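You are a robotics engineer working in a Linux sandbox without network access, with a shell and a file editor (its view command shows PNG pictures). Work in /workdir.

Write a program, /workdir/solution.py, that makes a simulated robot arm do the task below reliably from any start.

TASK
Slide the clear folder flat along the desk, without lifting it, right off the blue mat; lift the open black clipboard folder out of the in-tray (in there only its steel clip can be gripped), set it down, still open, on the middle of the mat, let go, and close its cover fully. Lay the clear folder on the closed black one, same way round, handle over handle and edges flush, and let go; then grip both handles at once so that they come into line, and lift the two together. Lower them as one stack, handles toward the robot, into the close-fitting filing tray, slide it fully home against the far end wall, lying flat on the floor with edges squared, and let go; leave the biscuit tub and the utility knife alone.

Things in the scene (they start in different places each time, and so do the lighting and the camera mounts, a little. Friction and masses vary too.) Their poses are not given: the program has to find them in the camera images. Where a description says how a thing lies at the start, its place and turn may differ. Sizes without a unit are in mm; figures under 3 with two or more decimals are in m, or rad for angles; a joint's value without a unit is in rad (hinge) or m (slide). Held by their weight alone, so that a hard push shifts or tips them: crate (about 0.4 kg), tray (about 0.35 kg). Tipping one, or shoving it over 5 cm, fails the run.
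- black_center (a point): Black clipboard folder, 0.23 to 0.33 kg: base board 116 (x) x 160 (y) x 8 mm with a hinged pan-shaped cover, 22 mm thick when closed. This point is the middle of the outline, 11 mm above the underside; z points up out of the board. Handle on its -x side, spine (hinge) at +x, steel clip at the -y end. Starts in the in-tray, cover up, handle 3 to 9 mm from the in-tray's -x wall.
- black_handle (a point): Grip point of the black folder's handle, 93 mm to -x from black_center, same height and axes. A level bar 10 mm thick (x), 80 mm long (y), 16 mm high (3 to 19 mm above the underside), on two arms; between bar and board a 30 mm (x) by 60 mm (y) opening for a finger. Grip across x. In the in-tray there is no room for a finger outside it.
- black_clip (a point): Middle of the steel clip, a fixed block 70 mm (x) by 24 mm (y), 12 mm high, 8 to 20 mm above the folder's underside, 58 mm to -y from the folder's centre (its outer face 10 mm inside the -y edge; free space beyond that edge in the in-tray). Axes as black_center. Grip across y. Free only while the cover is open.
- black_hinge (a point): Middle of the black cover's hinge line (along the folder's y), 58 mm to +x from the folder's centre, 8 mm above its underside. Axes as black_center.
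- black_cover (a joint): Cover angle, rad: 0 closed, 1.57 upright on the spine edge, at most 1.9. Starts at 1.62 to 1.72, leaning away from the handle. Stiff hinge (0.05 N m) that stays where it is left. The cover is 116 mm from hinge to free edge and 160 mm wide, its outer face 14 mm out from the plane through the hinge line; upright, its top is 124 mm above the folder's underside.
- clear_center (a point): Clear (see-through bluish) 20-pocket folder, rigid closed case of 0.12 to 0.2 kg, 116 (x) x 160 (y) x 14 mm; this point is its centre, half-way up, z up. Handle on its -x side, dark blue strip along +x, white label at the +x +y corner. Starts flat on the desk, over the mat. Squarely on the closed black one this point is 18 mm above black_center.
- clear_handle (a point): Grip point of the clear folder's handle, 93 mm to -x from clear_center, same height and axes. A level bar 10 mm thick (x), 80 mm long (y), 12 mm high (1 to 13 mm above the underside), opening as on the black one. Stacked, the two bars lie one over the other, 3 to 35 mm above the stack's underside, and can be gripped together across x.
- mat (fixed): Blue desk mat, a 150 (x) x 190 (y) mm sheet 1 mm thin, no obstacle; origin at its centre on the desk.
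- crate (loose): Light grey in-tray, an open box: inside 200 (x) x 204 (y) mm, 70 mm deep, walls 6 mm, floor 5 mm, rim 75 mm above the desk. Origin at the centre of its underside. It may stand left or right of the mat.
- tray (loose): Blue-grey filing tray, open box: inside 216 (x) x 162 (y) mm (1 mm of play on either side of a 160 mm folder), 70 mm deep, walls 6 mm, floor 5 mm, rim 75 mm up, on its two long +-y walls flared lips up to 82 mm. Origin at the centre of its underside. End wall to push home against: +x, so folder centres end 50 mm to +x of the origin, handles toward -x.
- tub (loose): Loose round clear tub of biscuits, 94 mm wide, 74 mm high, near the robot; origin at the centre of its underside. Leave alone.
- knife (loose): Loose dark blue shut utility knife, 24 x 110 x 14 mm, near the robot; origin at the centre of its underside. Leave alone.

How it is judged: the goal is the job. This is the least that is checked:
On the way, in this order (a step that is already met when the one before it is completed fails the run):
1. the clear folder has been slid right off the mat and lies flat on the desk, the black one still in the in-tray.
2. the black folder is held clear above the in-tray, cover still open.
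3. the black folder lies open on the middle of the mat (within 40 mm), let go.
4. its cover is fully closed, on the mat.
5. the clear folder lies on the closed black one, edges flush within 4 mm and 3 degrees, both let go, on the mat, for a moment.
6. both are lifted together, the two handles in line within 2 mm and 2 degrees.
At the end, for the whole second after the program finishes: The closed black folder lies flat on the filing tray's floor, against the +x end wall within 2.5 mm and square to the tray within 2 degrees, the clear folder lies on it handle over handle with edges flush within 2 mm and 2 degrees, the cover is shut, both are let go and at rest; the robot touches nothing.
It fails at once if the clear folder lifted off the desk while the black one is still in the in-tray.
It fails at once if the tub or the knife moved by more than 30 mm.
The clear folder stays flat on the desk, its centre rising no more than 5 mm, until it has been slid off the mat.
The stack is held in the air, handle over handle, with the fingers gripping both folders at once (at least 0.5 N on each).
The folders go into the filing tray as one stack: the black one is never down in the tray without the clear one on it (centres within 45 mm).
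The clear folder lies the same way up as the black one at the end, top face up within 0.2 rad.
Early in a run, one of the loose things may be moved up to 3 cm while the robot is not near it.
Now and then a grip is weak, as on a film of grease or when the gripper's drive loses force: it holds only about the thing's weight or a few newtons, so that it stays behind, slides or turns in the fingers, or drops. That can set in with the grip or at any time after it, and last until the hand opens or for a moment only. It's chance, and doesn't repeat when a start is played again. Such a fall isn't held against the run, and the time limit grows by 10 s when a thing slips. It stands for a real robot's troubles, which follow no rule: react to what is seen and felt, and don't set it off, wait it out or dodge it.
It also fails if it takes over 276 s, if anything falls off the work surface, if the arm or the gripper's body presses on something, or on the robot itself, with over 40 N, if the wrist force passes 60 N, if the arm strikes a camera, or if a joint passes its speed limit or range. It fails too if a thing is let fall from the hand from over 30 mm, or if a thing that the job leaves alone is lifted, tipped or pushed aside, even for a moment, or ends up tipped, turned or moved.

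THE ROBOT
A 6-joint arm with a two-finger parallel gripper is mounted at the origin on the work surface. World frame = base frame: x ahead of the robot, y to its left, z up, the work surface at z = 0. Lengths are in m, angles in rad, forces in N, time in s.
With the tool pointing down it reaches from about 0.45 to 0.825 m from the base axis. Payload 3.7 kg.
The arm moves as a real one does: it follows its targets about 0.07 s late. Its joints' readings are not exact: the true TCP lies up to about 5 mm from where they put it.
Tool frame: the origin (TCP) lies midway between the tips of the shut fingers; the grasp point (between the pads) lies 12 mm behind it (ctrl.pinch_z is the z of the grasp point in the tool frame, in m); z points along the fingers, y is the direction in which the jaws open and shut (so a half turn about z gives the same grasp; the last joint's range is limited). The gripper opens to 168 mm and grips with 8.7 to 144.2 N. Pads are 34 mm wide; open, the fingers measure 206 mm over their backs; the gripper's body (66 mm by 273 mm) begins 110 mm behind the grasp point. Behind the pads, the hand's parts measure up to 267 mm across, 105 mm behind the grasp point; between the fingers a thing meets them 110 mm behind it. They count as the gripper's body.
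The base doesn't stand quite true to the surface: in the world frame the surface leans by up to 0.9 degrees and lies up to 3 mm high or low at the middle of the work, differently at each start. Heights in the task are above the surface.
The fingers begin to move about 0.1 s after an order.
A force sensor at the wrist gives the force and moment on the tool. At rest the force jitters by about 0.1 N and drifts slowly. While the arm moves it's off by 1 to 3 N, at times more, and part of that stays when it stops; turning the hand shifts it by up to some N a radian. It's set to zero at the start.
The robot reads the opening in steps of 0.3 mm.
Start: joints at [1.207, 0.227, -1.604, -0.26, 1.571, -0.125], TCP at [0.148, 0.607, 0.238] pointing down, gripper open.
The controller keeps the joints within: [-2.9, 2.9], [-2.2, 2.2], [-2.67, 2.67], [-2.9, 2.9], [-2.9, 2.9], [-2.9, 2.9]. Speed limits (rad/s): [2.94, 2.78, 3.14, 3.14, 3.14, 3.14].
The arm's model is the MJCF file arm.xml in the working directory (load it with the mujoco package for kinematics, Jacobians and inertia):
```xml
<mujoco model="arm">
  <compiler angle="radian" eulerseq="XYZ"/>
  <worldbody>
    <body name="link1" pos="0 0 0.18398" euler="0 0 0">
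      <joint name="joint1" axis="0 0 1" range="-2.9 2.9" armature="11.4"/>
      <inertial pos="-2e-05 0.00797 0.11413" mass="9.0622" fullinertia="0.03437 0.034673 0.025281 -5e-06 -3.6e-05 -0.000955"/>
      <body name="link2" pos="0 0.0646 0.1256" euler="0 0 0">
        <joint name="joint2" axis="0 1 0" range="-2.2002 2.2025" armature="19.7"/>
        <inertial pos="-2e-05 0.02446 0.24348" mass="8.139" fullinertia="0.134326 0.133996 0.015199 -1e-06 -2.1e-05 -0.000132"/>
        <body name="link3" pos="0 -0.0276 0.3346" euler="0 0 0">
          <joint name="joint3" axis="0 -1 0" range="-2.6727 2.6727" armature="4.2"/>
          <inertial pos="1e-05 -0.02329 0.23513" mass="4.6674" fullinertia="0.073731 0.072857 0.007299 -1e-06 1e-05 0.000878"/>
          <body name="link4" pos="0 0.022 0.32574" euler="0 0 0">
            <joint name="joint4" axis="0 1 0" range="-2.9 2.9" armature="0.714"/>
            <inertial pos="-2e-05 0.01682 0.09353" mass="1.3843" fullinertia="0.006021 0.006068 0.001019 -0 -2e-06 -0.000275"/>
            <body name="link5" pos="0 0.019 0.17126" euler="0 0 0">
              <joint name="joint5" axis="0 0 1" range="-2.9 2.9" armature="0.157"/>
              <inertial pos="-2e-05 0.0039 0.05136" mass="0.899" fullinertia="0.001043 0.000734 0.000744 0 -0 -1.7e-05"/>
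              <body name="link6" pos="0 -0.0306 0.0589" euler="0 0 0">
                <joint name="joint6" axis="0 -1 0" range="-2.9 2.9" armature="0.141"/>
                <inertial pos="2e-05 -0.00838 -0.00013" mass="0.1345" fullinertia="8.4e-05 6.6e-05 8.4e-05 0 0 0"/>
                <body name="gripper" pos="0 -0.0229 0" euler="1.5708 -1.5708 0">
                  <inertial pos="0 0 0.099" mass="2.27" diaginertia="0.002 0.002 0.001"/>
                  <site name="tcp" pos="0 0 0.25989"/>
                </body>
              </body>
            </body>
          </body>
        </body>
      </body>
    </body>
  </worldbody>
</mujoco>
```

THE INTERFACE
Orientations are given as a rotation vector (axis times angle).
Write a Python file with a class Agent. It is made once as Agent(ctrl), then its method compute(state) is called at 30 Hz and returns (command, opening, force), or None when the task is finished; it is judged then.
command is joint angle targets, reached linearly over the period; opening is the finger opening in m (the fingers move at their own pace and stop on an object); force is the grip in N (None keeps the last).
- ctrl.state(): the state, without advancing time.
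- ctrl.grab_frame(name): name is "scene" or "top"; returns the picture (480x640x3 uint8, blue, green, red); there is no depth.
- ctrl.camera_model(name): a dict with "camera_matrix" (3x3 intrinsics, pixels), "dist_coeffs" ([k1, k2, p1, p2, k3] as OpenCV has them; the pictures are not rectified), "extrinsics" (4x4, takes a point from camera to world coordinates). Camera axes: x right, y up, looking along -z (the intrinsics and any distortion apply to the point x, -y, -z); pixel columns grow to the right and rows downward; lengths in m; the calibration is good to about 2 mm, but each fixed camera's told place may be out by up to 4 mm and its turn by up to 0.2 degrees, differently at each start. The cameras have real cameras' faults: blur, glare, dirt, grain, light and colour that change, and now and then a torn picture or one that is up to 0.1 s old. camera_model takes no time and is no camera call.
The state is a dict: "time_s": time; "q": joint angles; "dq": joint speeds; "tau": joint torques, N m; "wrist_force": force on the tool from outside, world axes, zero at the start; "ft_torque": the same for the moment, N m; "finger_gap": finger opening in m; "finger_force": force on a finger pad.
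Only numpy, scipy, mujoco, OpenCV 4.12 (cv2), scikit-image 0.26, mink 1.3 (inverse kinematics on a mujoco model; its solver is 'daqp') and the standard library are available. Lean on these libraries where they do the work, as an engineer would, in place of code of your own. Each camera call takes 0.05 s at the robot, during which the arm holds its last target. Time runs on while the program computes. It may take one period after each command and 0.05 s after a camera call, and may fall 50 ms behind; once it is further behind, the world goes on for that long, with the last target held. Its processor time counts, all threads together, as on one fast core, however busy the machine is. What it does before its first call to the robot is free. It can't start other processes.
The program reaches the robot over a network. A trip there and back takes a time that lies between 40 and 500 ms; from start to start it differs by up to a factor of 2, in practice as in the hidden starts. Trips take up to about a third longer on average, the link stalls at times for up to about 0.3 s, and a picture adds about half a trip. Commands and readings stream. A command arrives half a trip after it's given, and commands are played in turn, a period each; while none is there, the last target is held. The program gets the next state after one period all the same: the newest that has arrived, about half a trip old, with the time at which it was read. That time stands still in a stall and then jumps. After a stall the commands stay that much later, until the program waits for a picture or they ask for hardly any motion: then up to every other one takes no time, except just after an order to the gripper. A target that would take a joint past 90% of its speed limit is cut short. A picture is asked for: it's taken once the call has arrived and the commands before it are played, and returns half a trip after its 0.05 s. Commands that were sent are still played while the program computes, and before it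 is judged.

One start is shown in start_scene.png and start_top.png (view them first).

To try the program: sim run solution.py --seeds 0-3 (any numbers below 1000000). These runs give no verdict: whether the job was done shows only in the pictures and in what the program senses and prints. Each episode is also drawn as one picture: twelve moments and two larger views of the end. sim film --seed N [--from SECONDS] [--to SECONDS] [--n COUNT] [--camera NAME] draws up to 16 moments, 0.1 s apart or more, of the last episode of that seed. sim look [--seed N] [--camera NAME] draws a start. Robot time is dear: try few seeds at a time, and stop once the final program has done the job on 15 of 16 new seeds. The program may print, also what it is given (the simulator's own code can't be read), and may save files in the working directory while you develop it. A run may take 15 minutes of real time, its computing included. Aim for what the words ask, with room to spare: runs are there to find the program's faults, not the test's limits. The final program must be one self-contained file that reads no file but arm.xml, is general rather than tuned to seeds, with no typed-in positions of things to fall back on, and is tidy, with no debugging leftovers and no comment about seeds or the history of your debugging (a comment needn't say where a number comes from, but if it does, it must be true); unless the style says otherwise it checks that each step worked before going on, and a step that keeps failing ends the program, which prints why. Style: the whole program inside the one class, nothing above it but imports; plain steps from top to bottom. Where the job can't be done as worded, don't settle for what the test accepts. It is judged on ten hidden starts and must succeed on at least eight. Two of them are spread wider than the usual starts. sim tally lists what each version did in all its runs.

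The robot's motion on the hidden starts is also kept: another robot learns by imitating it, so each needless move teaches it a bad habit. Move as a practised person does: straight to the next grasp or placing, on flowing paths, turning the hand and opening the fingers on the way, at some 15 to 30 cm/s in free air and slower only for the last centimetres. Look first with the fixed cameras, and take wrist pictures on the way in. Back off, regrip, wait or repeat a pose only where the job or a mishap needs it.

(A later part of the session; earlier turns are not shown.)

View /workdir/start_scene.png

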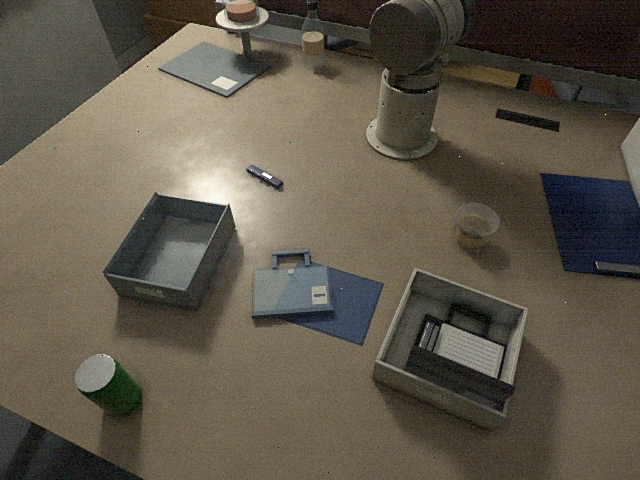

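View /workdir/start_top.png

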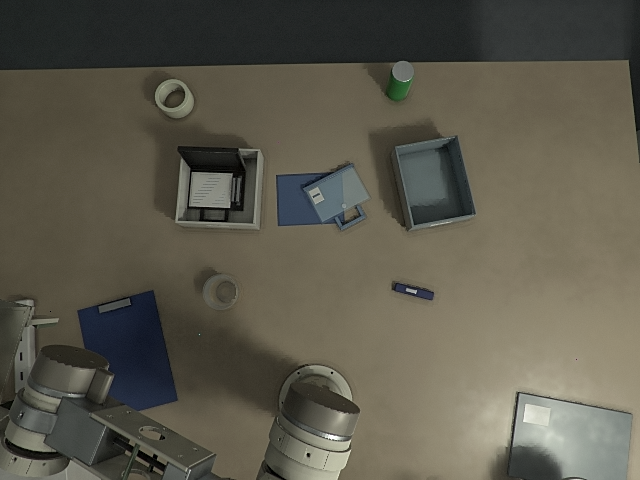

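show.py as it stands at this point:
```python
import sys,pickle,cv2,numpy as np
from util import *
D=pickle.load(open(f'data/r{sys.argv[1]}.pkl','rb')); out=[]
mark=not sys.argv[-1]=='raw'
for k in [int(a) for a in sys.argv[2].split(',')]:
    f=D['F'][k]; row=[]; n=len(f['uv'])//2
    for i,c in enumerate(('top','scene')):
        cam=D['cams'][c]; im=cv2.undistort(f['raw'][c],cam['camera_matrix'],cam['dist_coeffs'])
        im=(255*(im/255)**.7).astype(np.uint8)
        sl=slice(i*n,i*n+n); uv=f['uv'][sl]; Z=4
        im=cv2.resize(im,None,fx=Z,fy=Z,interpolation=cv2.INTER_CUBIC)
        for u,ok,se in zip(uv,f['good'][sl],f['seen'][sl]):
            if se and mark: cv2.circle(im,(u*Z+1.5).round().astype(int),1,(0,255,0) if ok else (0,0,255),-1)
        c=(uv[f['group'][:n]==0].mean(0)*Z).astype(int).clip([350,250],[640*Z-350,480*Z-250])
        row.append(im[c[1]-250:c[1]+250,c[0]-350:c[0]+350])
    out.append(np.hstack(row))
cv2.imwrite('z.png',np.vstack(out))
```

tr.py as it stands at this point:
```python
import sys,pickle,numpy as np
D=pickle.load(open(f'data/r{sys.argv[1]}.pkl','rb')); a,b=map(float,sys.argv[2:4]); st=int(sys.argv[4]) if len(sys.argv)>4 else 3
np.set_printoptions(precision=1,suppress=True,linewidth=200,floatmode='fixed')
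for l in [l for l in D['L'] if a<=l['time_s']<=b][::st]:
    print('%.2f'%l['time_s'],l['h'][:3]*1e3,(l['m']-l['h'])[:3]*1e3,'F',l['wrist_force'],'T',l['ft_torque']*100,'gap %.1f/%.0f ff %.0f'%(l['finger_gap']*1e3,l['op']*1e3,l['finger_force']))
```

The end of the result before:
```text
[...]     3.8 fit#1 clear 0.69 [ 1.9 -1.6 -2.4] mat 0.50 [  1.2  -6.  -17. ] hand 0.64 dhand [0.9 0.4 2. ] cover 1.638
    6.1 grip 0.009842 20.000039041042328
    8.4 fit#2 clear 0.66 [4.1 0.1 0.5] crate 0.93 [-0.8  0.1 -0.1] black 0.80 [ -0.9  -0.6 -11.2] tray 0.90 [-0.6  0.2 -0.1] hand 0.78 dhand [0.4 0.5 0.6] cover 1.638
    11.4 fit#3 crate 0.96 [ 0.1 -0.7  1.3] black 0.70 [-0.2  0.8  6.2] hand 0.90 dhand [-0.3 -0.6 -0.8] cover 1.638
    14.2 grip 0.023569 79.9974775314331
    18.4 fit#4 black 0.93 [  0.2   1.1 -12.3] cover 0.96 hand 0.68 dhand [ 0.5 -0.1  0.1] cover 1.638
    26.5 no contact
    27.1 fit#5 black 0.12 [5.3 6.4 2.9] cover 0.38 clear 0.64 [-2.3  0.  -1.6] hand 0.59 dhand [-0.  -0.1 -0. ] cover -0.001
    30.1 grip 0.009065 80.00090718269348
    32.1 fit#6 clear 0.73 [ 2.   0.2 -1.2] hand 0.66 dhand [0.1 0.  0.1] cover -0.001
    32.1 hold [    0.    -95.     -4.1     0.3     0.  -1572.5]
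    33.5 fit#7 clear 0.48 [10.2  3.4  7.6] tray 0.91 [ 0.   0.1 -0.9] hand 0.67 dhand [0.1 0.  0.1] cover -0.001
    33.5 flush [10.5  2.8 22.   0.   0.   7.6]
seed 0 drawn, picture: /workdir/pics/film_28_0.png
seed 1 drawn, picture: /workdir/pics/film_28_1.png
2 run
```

```bash
cd /workdir; python show.py 0 4,5,6,7;cp z.png z0.png; python show.py 1 1,4,5,7;  python tr.py 0 12.5 17.5 4; python tr.py 0 22 24.5 3; python tr.py 0 27 60 4
```

View /workdir/z0.png

View /workdir/z.png

```text
12.50 [554.7 243.4  16.2] [1.0 0.1 6.7] F [ 3.2 -3.6  0.4] T [-15.6 -11.8  -4.5] gap 47.9/48 ff 0
12.63 [554.7 243.4  15.5] [0.1 0.0 1.9] F [ 2.7 -3.9 -0.1] T [-16.1  -9.0  -4.8] gap 47.9/48 ff 0
12.77 [554.7 243.4  15.5] [-0.3 -0.1 -0.4] F [ 3.0 -4.1 -0.4] T [-16.1  -9.4  -4.1] gap 47.9/0 ff 0
12.90 [554.7 243.4  15.5] [-0.1 -0.1 -0.3] F [ 3.1 -3.9  0.1] T [-16.5 -10.0  -4.5] gap 47.9/0 ff 0
13.03 [554.7 243.4  15.5] [-0.1 -0.0 -0.3] F [ 3.2 -4.0  0.1] T [-16.0 -10.6  -5.1] gap 33.7/0 ff 0
13.17 [554.7 243.4  15.5] [-0.1 -0.2 -0.2] F [ 2.8 -3.9 -1.6] T [-14.2  -5.7  -4.3] gap 23.6/0 ff 80
13.30 [554.7 243.4  15.5] [-0.0 -0.2 -0.2] F [ 2.9 -4.2 -1.9] T [-18.7  -2.7  -1.8] gap 23.6/0 ff 80
13.43 [554.7 243.4  15.5] [-0.0 -0.2 -0.1] F [ 2.8 -4.0 -1.9] T [-19.7  -2.5  -2.2] gap 23.6/0 ff 80
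13.57 [554.7 243.4  15.5] [-0.0 -0.2 -0.1] F [ 2.8 -4.0 -2.1] T [-21.8  -3.2  -2.4] gap 23.6/0 ff 80
13.70 [554.7 243.4  16.1] [ 0.0 -0.1 -0.6] F [ 3.1 -4.1 -2.3] T [-27.5  -5.8  -4.0] gap 23.6/0 ff 80
13.83 [554.7 243.4  22.4] [-0.0 -0.1 -6.9] F [ 2.8 -4.2 -2.8] T [-29.5  -4.0  -3.8] gap 23.6/0 ff 80
13.97 [554.7 243.4  37.2] [ -0.9  -0.3 -20.3] F [ 2.7 -4.0 -3.6] T [-30.9  -6.6  -4.2] gap 23.6/0 ff 80
14.10 [554.7 243.4  54.5] [ -2.2  -0.5 -28.0] F [ 2.4 -3.8 -3.9] T [-34.7   0.6  -3.9] gap 23.6/0 ff 80
14.23 [554.7 243.4  71.8] [ -0.6   0.2 -25.9] F [ 2.9 -4.0 -2.9] T [-30.7  -6.9  -4.0] gap 23.6/0 ff 80
14.36 [554.7 243.4  89.2] [ -0.1   0.5 -25.7] F [ 3.1 -4.3 -2.8] T [-31.1  -5.0  -4.3] gap 23.6/0 ff 80
14.50 [554.7 243.2 106.4] [ -0.4   0.9 -24.7] F [ 3.3 -3.5 -2.5] T [-31.7  -4.1  -5.0] gap 23.6/0 ff 80
14.63 [554.5 237.3 119.8] [ -0.3   6.8 -20.9] F [ 3.1 -4.3 -3.2] T [-30.1  -3.5  -4.3] gap 23.6/0 ff 80
14.77 [553.8 218.1 124.3] [ 0.6 24.8 -8.8] F [ 3.2 -2.2 -1.1] T [-11.1  -5.6  -5.0] gap 23.6/0 ff 80
14.89 [552.8 191.9 124.1] [ 2.2 41.0  1.4] F [ 3.1 -2.2 -1.2] T [  1.7 -10.4  -4.3] gap 23.6/0 ff 80
15.03 [551.9 165.2 123.6] [ 1.6 43.0  2.3] F [ 2.4 -4.1 -3.5] T [-27.4  -0.1  -4.5] gap 23.6/0 ff 80
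15.17 [550.9 138.6 123.2] [ 1.3 40.0  1.4] F [ 2.4 -3.0 -2.9] T [-33.8  -4.7  -4.3] gap 23.6/0 ff 80
15.30 [550.0 111.9 122.7] [ 1.4 39.8  1.5] F [ 2.5 -3.7 -3.2] T [-30.9  -5.9  -3.9] gap 23.6/0 ff 80
15.43 [549.0  85.3 122.2] [ 1.5 39.8  1.5] F [ 3.4 -3.8 -3.0] T [-30.6  -6.1  -4.0] gap 23.6/0 ff 80
15.57 [548.0  58.6 121.8] [ 1.5 39.7  1.5] F [ 3.5 -4.0 -2.8] T [-30.0  -6.3  -3.8] gap 23.6/0 ff 80
15.70 [547.1  32.0 121.3] [ 1.5 39.7  1.6] F [ 3.2 -3.5 -2.7] T [-29.0  -5.9  -3.0] gap 23.6/0 ff 80
15.83 [546.1   5.3 120.9] [ 1.5 39.7  1.5] F [ 3.9 -2.9 -2.8] T [-29.7  -6.9  -3.5] gap 23.6/0 ff 80
15.97 [545.2 -20.7 119.9] [ 1.5 39.0  2.0] F [ 3.1 -2.8 -3.4] T [-28.7  -7.4  -3.6] gap 23.6/0 ff 80
16.10 [544.5 -38.9 113.3] [ 1.2 30.6  8.3] F [ 3.6 -3.6 -3.4] T [-32.8  -5.2  -2.8] gap 23.6/0 ff 80
16.23 [544.3 -43.9  97.0] [ 1.5 11.4 23.6] F [ 3.0 -5.3 -2.0] T [-51.4  -4.8  -3.3] gap 23.6/0 ff 80
16.37 [544.3 -44.0  77.1] [ 1.9 -0.9 33.1] F [ 3.2 -6.1 -1.1] T [-53.1  -6.7  -3.9] gap 23.6/0 ff 80
16.50 [544.3 -44.0  57.1] [ 0.8 -1.6 32.3] F [ 4.2 -3.5 -2.3] T [-34.5 -24.9  -4.9] gap 23.6/0 ff 80
16.63 [544.3 -44.0  38.8] [-0.6 -0.6 37.6] F [ 2.8 -2.9 -1.1] T [-24.6  -2.2  -2.9] gap 23.6/0 ff 80
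16.77 [544.3 -44.0  27.3] [ 2.2 -0.9 33.7] F [ 2.9 -3.2 -1.9] T [-27.8 -11.8  -3.4] gap 23.6/0 ff 80
16.89 [544.3 -44.0  21.2] [ 0.1 -0.5 19.4] F [ 3.8 -3.4 -4.0] T [-29.5  -5.5  -2.9] gap 23.6/0 ff 80
17.03 [544.3 -44.0  16.0] [-0.8 -0.3 10.4] F [ 2.7 -3.3 -3.6] T [-29.2  -5.8  -2.8] gap 23.6/0 ff 80
17.17 [544.3 -44.0  12.5] [ 0.4 -0.4  9.4] F [ 3.0 -3.1 -2.4] T [-28.8  -8.6  -3.9] gap 23.6/0 ff 80
17.29 [544.3 -44.0  11.5] [ 1.1 -0.3  6.5] F [ 3.0 -3.3 -2.5] T [-28.2  -9.6  -3.6] gap 23.6/0 ff 80
17.43 [544.3 -44.0  11.5] [ 0.0 -0.0  1.1] F [ 2.8 -3.3 -3.9] T [-29.0  -6.1  -3.1] gap 23.6/48 ff 80
22.02 [524.7  14.3  37.1] [ 6.3  0.9 15.2] F [-0.7 -7.2  0.4] T [-29.4  14.5  -7.6] gap 0.5/0 ff 0
22.12 [523.5  14.2  33.0] [ 3.6  0.7 11.1] F [-0.6 -7.9  0.0] T [-32.8  15.1  -6.8] gap 0.5/0 ff 0
22.22 [522.5  14.2  29.1] [2.3 0.6 8.7] F [-0.7 -7.4 -0.1] T [-22.2  13.4  -7.4] gap 0.5/0 ff 0
22.31 [521.6  14.1  25.9] [2.2 0.4 7.9] F [-0.3 -7.1  0.3] T [-23.7   9.9  -7.7] gap 0.5/0 ff 0
22.42 [521.1  14.1  24.0] [1.8 0.2 5.7] F [-0.4 -7.1  0.2] T [-18.8   3.4  -7.2] gap 0.5/0 ff 0
22.52 [521.0  14.1  23.5] [0.8 0.1 2.6] F [-0.1 -6.9  0.1] T [-26.9  -4.5  -6.7] gap 0.5/0 ff 0
22.62 [520.9  14.1  23.5] [-0.1  0.0  0.2] F [-0.5 -7.6 -0.1] T [-27.7  -1.5  -7.2] gap 0.5/0 ff 0
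22.72 [520.9  14.1  23.5] [-0.2 -0.0 -0.2] F [-0.2 -7.6  0.1] T [-28.2   1.7  -7.2] gap 0.5/0 ff 0
22.82 [520.9  14.1  23.5] [-0.1 -0.0 -0.2] F [-0.1 -7.3 -0.2] T [-27.6   1.1  -7.3] gap 0.5/0 ff 0
22.92 [520.9  14.1  23.4] [-0.1 -0.0 -0.1] F [-0.2 -7.5 -0.1] T [-27.9   1.3  -8.0] gap 0.5/0 ff 0
23.02 [520.9  14.1  23.1] [-0.1 -0.0  0.2] F [-0.2 -7.4  0.0] T [-27.7   1.9  -7.3] gap 0.5/0 ff 0
23.12 [520.9  14.1  23.0] [ 0.0 -0.1  0.5] F [-0.3 -7.4 -0.1] T [-27.1   2.2  -6.9] gap 0.5/0 ff 0
23.22 [520.9  14.1  23.0] [ 0.4 -0.1  0.7] F [-0.2 -7.3  0.0] T [-26.8   1.5  -6.8] gap 0.5/0 ff 0
23.31 [520.9  14.1  23.0] [ 0.4 -0.1  0.6] F [-0.3 -7.2 -0.0] T [-27.2   2.0  -7.2] gap 0.5/0 ff 0
23.42 [520.9  14.1  22.9] [ 0.2 -0.1  0.4] F [-0.3 -7.3 -0.0] T [-27.6   2.0  -7.1] gap 0.5/0 ff 0
23.52 [520.9  14.1  22.8] [ 0.1 -0.1  0.4] F [-0.1 -7.2  0.2] T [-29.1  -3.8  -7.3] gap 0.5/0 ff 0
23.62 [520.9  14.1  22.7] [ 0.1 -0.1  0.4] F [-0.4 -7.4  0.3] T [-28.6   5.1  -7.6] gap 0.5/0 ff 0
23.72 [520.9  14.1  22.5] [ 0.1 -0.1  0.4] F [-0.4 -7.5  0.4] T [-30.9   4.4  -7.1] gap 0.5/0 ff 0
23.81 [520.9  14.1  22.3] [ 0.0 -0.1  0.4] F [-0.4 -7.5  0.3] T [-31.9   7.2  -6.9] gap 0.5/0 ff 0
23.92 [520.9  14.1  22.1] [ 0.0 -0.1  0.4] F [-1.4 -7.6  2.6] T [-29.5  36.4  -7.0] gap 0.5/0 ff 1
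24.02 [520.9  14.1  22.8] [ 0.2 -0.1 -0.3] F [-1.9 -7.2  4.9] T [-24.5  50.5  -7.1] gap 0.5/22 ff 3
24.06 [520.9  14.1  28.9] [ 0.2 -0.1 -6.5] F [-1.8 -7.3  5.2] T [-23.3  52.6  -7.7] gap 0.5/22 ff 3
24.06 [520.9  14.1  38.6] [  0.2  -0.1 -16.1] F [-1.8 -7.3  5.2] T [-23.3  52.6  -7.7] gap 0.5/22 ff 3
24.32 [520.9  14.1  44.4] [  0.1  -0.0 -21.8] F [ 0.7 -7.4  3.2] T [-27.9 -17.0  -7.6] gap 18.4/22 ff 2
24.42 [520.9  14.1  45.0] [ -0.3  -0.0 -22.4] F [ 1.8 -7.8  3.3] T [-33.1 -36.7  -7.4] gap 21.5/22 ff 2
27.14 [642.7  20.9   3.0] [-0.1  0.1 -0.2] F [-0.2 -7.6 -0.9] T [-29.2   1.5  -9.1] gap 9.1/0 ff 80
27.27 [642.7  20.9   3.0] [-0.1  0.0 -0.2] F [-0.1 -7.6 -0.7] T [-30.2   1.7  -8.6] gap 9.1/0 ff 80
27.41 [642.7  20.9   3.0] [-0.1  0.0 -0.2] F [-0.4 -7.6 -0.7] T [-27.1   8.0  -7.8] gap 9.1/0 ff 80
27.54 [642.7  20.9   3.0] [-0.1  0.0 -0.1] F [-0.4 -7.5 -0.9] T [-27.0  12.6  -7.4] gap 9.1/0 ff 80
27.68 [642.7  20.9   3.4] [-0.1  0.0 -0.5] F [-0.5 -7.4 -0.9] T [-27.2  13.3  -6.9] gap 9.1/0 ff 80
27.81 [642.7  20.9   8.3] [-0.0  0.0 -5.3] F [-0.4 -7.4 -1.0] T [-26.3  13.4  -6.7] gap 9.1/0 ff 80
27.94 [642.7  20.9  19.7] [ -0.4   0.1 -15.4] F [-0.3 -7.8 -2.5] T [-28.8  13.6  -7.4] gap 9.1/0 ff 80
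28.07 [642.1  20.8  32.7] [ -1.0   0.3 -21.1] F [-0.4 -7.4 -2.5] T [-28.1  20.4  -7.2] gap 9.1/0 ff 80
28.21 [634.3  20.3  41.9] [  8.1   0.9 -15.2] F [-0.6 -6.7 -1.3] T [-28.5  13.3  -7.2] gap 9.1/0 ff 80
28.34 [613.2  18.9  44.2] [28.5  2.3 -3.4] F [ 1.9 -6.8  0.2] T [-25.9 -14.4  -7.8] gap 9.1/0 ff 80
28.42 [586.8  17.1  43.6] [48.4  3.7  0.7] F [ 1.1 -7.5 -0.1] T [-25.4 -10.4  -7.7] gap 9.1/0 ff 80
28.42 [560.2  15.3  43.0] [75.0  5.5  1.4] F [ 1.1 -7.5 -0.1] T [-25.4 -10.4  -7.7] gap 9.1/0 ff 80
28.74 [533.6  13.5  42.3] [74.2  4.8  4.5] F [ 0.2 -7.4 -0.4] T [-29.7   5.2  -7.2] gap 9.1/0 ff 80
28.88 [507.0  11.7  41.7] [84.0  6.1 -1.4] F [-0.7 -8.1 -4.1] T [-25.8   5.2  -6.8] gap 9.1/0 ff 80
29.00 [480.4   9.9  41.0] [84.1  6.1 -0.3] F [ 0.4 -7.5 -0.5] T [-28.4  18.8  -6.4] gap 9.1/0 ff 80
29.14 [455.6   8.2  39.7] [81.9  5.6  2.3] F [ 0.9 -7.9 -1.1] T [-28.4  14.6  -7.2] gap 9.1/0 ff 80
29.27 [441.5   7.3  35.5] [69.1  4.8  5.5] F [-0.6 -7.6 -1.5] T [-28.3  16.8  -6.5] gap 9.1/0 ff 80
29.41 [439.1   7.1  31.7] [44.9  3.2  8.7] F [-0.8 -8.3 -0.5] T [-28.0  16.3  -7.2] gap 9.1/0 ff 80
29.54 [439.1   7.1  31.0] [19.8  1.4  8.8] F [-1.9 -6.5 -2.2] T [-28.6  35.6  -6.8] gap 9.1/0 ff 80
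29.68 [438.9   7.1  30.9] [ 4.8 -0.0  6.8] F [-2.4 -7.5 -1.3] T [-30.2  41.1  -7.2] gap 9.1/0 ff 80
30.51 [438.9   7.2  29.3] [-0.0 -0.2  1.6] F [-0.2 -7.4 -1.8] T [-27.8  16.1  -6.7] gap 9.1/0 ff 80
30.64 [438.9   7.4  26.2] [ 0.4 -0.4  4.9] F [-0.6 -7.4 -1.5] T [-27.3  20.2  -7.1] gap 9.1/0 ff 80
30.77 [439.0   7.4  26.0] [ 1.0 -0.5  2.5] F [-0.1 -7.0 -1.2] T [-29.4  10.3  -7.6] gap 9.1/22 ff 80
30.91 [439.0   7.4  26.0] [-0.8 -0.2 -1.2] F [-2.2 -8.2  2.9] T [-42.8  45.4 -10.4] gap 9.1/22 ff 80
31.04 [439.0   7.4  26.0] [-0.3 -0.1 -0.5] F [-0.2 -7.5 -0.0] T [-28.0   0.9  -7.4] gap 18.9/22 ff 0
31.18 [439.0   7.4  26.0] [ 0.0 -0.0  0.0] F [-0.2 -7.4  0.1] T [-27.4   1.3  -7.3] gap 21.8/22 ff 0
31.67 [439.1   7.3  26.0] [0.0 0.0 0.3] F [-0.3 -7.5 -0.1] T [-27.6   1.7  -7.2] gap 22.0/22 ff 0
31.80 [439.1   7.3  22.2] [0.1 0.0 4.0] F [-0.2 -7.6  0.1] T [-27.9   1.1  -7.5] gap 22.0/22 ff 0
31.82 [439.0   7.3  16.9] [0.1 0.1 9.4] F [-0.1 -7.5  0.1] T [-28.5   1.7  -6.6] gap 22.0/22 ff 0
32.07 [439.0   7.2  11.6] [-0.4  0.2 11.2] F [-0.6 -7.2 -0.8] T [-26.6   6.2  -6.5] gap 22.0/22 ff 0
32.20 [439.0   7.2   6.9] [ 1.7 -0.1 15.2] F [-4.5 -7.1 11.9] T [-14.0  76.8  -5.0] gap 22.0/22 ff 6
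Traceback (most recent call last):
  File "/workdir/show.py", line 3, in <module>
    D=pickle.load(open(f'data/r{sys.argv[1]}.pkl','rb')); out=[]
                  ~~~~^^^^^^^^^^^^^^^^^^^^^^^^^^^^^^^^^
FileNotFoundError: [Errno 2] No such file or directory: 'data/r1.pkl'
```

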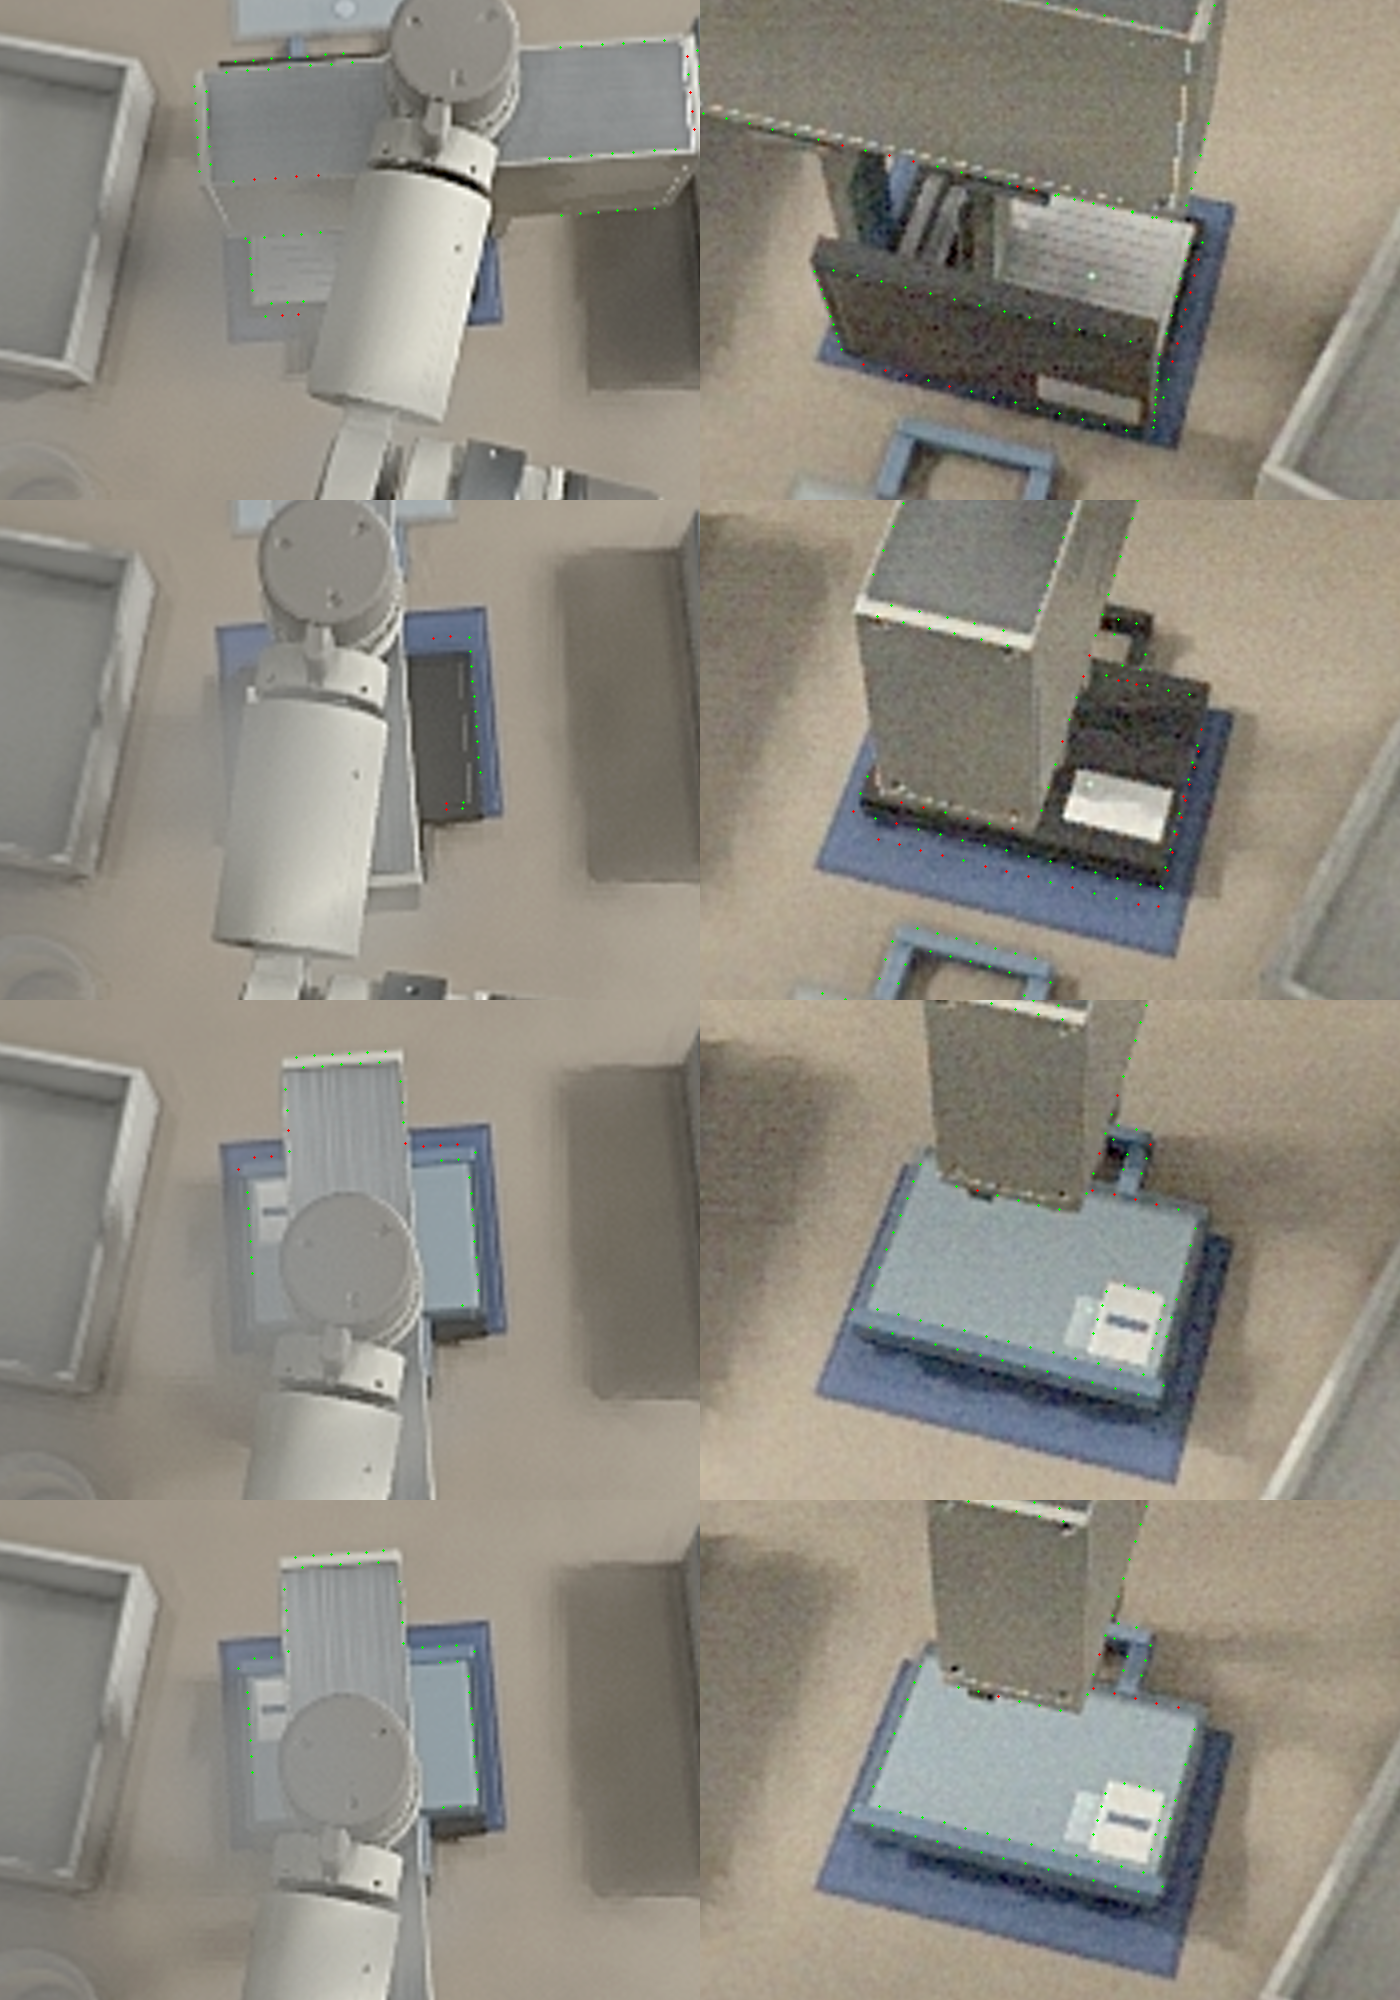

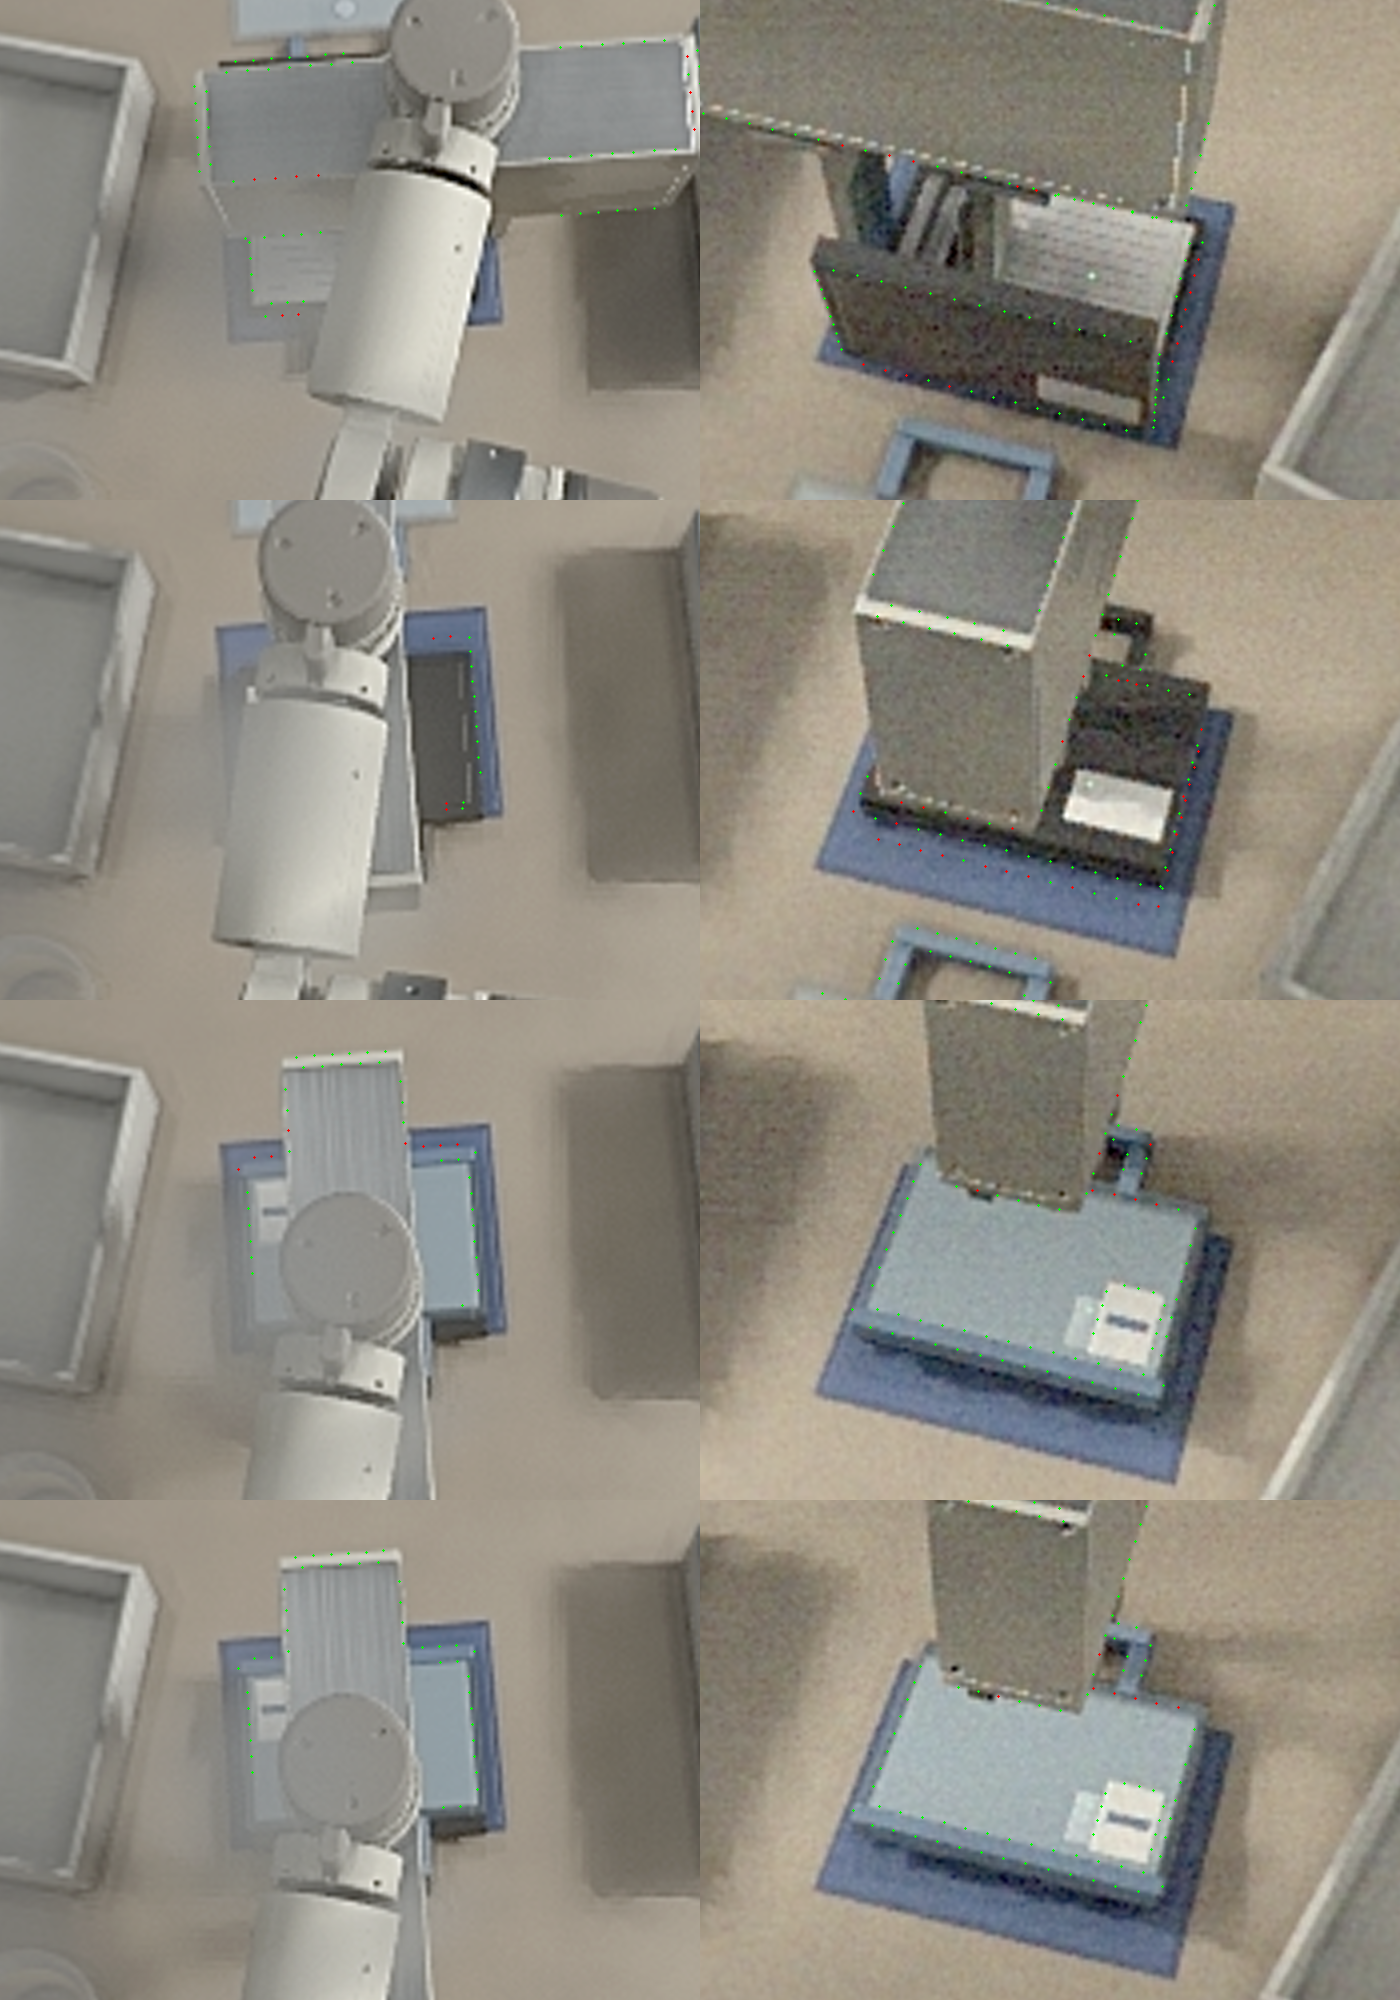

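```bash
cd /workdir; python tr.py 0 19.3 22.4 2; sim film --seed 0 --from 19.8 --to 24.6 --n 16;  sim film --seed 1 --from 19.8 --to 27 --n 16
```

```text
19.32 [580.0 -19.3 146.1] [-15.9  -9.8 -23.9] F [ 2.4 -5.2 -0.4] T [-16.7  -6.8  -4.7] gap 6.7/0 ff 0
19.38 [587.7 -15.2 148.5] [-18.8 -10.9 -14.5] F [ 2.6 -5.1  0.8] T [-13.8  -7.2  -7.0] gap 1.6/0 ff 0
19.45 [596.2 -10.8 148.7] [-21.9 -12.3  -5.3] F [ 1.2 -4.5  1.5] T [-21.3   0.2  -4.6] gap 0.5/0 ff 0
19.52 [605.0  -6.3 148.3] [-24.1 -13.3   1.8] F [ 1.7 -6.2  2.2] T [-23.2   3.5  -5.3] gap 0.5/0 ff 0
19.58 [613.8  -1.9 147.8] [-24.8 -13.8   5.7] F [ 2.6 -5.9  1.7] T [-23.7  -2.4  -6.0] gap 0.5/0 ff 0
19.65 [622.5   2.6 147.3] [-25.3 -13.7   5.9] F [ 2.3 -5.3  1.1] T [-22.4  -4.5  -6.0] gap 0.5/0 ff 0
19.72 [631.3   7.1 146.9] [-26.1 -13.5   4.3] F [ 1.1 -6.6 -0.2] T [-23.0  -4.7  -6.6] gap 0.5/0 ff 0
19.77 [640.1  11.5 146.4] [-27.7 -13.9   3.0] F [ 1.8 -6.5 -0.6] T [-23.2  -3.5  -7.5] gap 0.5/0 ff 0
19.85 [648.6  15.9 145.6] [-26.6 -13.2   2.6] F [ 0.8 -7.6 -1.4] T [-25.1  -3.6  -6.9] gap 0.5/0 ff 0
19.92 [656.0  19.7 143.7] [-25.2 -12.5   4.1] F [ 0.9 -7.8  0.1] T [-26.2  -3.4  -7.7] gap 0.5/0 ff 0
19.98 [661.4  22.4 139.6] [-21.7 -10.8   7.9] F [ 1.0 -7.8 -0.1] T [-26.2  -3.0  -7.1] gap 0.5/0 ff 0
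20.05 [664.4  23.9 132.8] [-16.0  -7.9  14.2] F [ 0.6 -8.0 -0.5] T [-24.3  -5.9  -8.3] gap 0.5/0 ff 0
20.12 [665.2  24.4 124.2] [-9.0 -4.6 21.1] F [ 2.1 -7.5  1.4] T [-21.5 -15.8  -9.2] gap 0.5/0 ff 0
20.18 [664.4  24.4 115.8] [-2.8 -1.6 25.2] F [ 1.1 -7.1  1.7] T [-19.2 -12.6 -10.0] gap 0.5/0 ff 0
20.25 [661.8  24.2 109.6] [ 2.8  0.3 24.6] F [-0.1 -6.9 -0.1] T [-19.8  -0.9  -8.6] gap 0.5/0 ff 0
20.32 [657.4  23.9 106.1] [ 8.5  1.1 19.9] F [ 1.4 -6.9  0.5] T [-23.8 -13.2  -7.9] gap 0.5/0 ff 0
20.38 [651.6  23.5 104.8] [13.1  1.5 12.3] F [ 1.2 -7.4 -0.6] T [-27.8 -11.9  -7.7] gap 0.5/0 ff 0
20.45 [645.0  23.0 104.4] [16.2  2.1  4.9] F [ 0.3 -6.8 -1.8] T [-24.8  -9.1  -7.3] gap 0.5/0 ff 0
20.52 [638.4  22.5 104.2] [17.8  2.4  0.1] F [ 0.0 -7.6 -1.5] T [-26.7  -8.1  -7.2] gap 0.5/0 ff 0
20.57 [631.7  22.1 104.0] [19.2  2.5 -1.6] F [ 0.3 -7.5 -1.5] T [-27.2  -2.8  -6.9] gap 0.5/0 ff 0
20.65 [625.1  21.6 103.8] [18.9  2.4 -0.9] F [ 0.1 -7.8 -0.7] T [-27.9   0.9  -7.7] gap 0.5/0 ff 0
20.72 [618.5  21.1 103.7] [19.6  2.3  0.6] F [ 0.2 -7.7 -0.8] T [-24.5 -13.3  -8.3] gap 0.5/0 ff 0
20.78 [611.8  20.6 103.4] [20.0  2.2  1.6] F [-0.3 -7.8  1.1] T [-22.3 -14.2  -8.4] gap 0.5/0 ff 0
20.85 [605.2  20.1 102.8] [20.1  2.2  2.4] F [ 0.6 -7.6  1.3] T [-23.5 -14.1  -8.3] gap 0.5/0 ff 0
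20.91 [598.7  19.7 101.9] [20.8  2.2  3.1] F [ 0.5 -7.6  0.1] T [-22.8 -15.8  -8.7] gap 0.5/0 ff 0
20.98 [592.2  19.2 100.4] [19.8  2.1  4.2] F [ 0.4 -8.0  0.6] T [-23.0 -14.1  -8.3] gap 0.5/0 ff 0
21.05 [585.9  18.7  98.6] [19.6  2.1  5.5] F [-0.0 -7.4  0.8] T [-25.0 -13.1  -8.0] gap 0.5/0 ff 0
21.12 [579.7  18.3  96.3] [19.3  2.1  7.0] F [ 1.0 -7.1  0.8] T [-24.3 -11.8  -7.1] gap 0.5/0 ff 0
21.18 [573.6  17.9  93.6] [19.0  2.0  8.4] F [ 0.4 -7.5  1.2] T [-25.2  -9.3  -7.8] gap 0.5/0 ff 0
21.24 [567.8  17.4  90.4] [19.3  2.0 10.0] F [ 0.9 -7.5  1.2] T [-26.2  -7.8  -7.4] gap 0.5/0 ff 0
21.32 [562.2  17.0  86.9] [17.9  1.9 11.0] F [-0.2 -7.1  0.8] T [-25.5  -4.5  -7.5] gap 0.5/0 ff 0
21.38 [556.9  16.6  83.0] [17.9  1.9 12.6] F [-0.3 -7.3  1.1] T [-26.6  -3.7  -6.9] gap 0.5/0 ff 0
21.45 [551.8  16.3  78.7] [16.4  1.8 13.3] F [-0.2 -7.7  1.0] T [-26.6  -1.1  -7.5] gap 0.5/0 ff 0
21.51 [547.1  15.9  74.1] [16.3  1.8 14.9] F [-0.5 -7.2  0.5] T [-26.7   0.8  -7.4] gap 0.5/0 ff 0
21.58 [542.7  15.6  69.1] [14.7  1.6 15.5] F [-0.7 -7.0  0.8] T [-26.6   2.8  -7.4] gap 0.5/0 ff 0
21.65 [538.6  15.3  63.9] [13.7  1.5 16.4] F [-0.5 -6.7  1.0] T [-27.2   5.6  -7.0] gap 0.5/0 ff 0
21.72 [534.9  15.1  58.4] [12.7  1.4 17.5] F [-0.6 -7.4  1.0] T [-26.4   9.5  -7.1] gap 0.5/0 ff 0
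21.78 [531.6  14.8  52.7] [11.8  1.3 18.7] F [-0.2 -6.7  1.1] T [-25.5   9.0  -7.4] gap 0.5/0 ff 0
21.84 [528.9  14.6  47.3] [11.2  1.3 19.8] F [ 0.2 -7.2  1.5] T [-27.5   9.5  -7.8] gap 0.5/0 ff 0
21.92 [526.8  14.5  42.5] [ 9.2  1.1 18.5] F [-0.5 -7.1  1.8] T [-27.9  11.8  -7.3] gap 0.5/0 ff 0
21.98 [525.3  14.4  38.7] [ 7.7  1.0 17.2] F [-0.9 -7.6  1.0] T [-28.8  12.7  -6.6] gap 0.5/0 ff 0
22.05 [524.3  14.3  35.6] [ 5.3  0.8 13.8] F [-0.9 -7.7  0.5] T [-31.3  15.3  -6.8] gap 0.5/0 ff 0
22.12 [523.5  14.2  33.0] [ 3.6  0.7 11.1] F [-0.6 -7.9  0.0] T [-32.8  15.1  -6.8] gap 0.5/0 ff 0
22.18 [522.8  14.2  30.4] [2.6 0.6 9.3] F [-0.8 -7.2 -0.5] T [-24.6  14.9  -7.2] gap 0.5/0 ff 0
22.25 [522.2  14.1  27.9] [2.2 0.5 8.2] F [-1.1 -7.4  0.2] T [-23.2  12.1  -7.9] gap 0.5/0 ff 0
22.31 [521.6  14.1  25.9] [2.2 0.4 7.9] F [-0.3 -7.1  0.3] T [-23.7   9.9  -7.7] gap 0.5/0 ff 0
22.38 [521.2  14.1  24.5] [2.0 0.2 6.5] F [-0.4 -6.9  0.4] T [-21.4   8.7  -7.6] gap 0.5/0 ff 0
picture: /workdir/pics/part_1_0.png
picture: /workdir/pics/part_2_1.png
```

View /workdir/pics/part_1_0.png

View /workdir/pics/part_2_1.png

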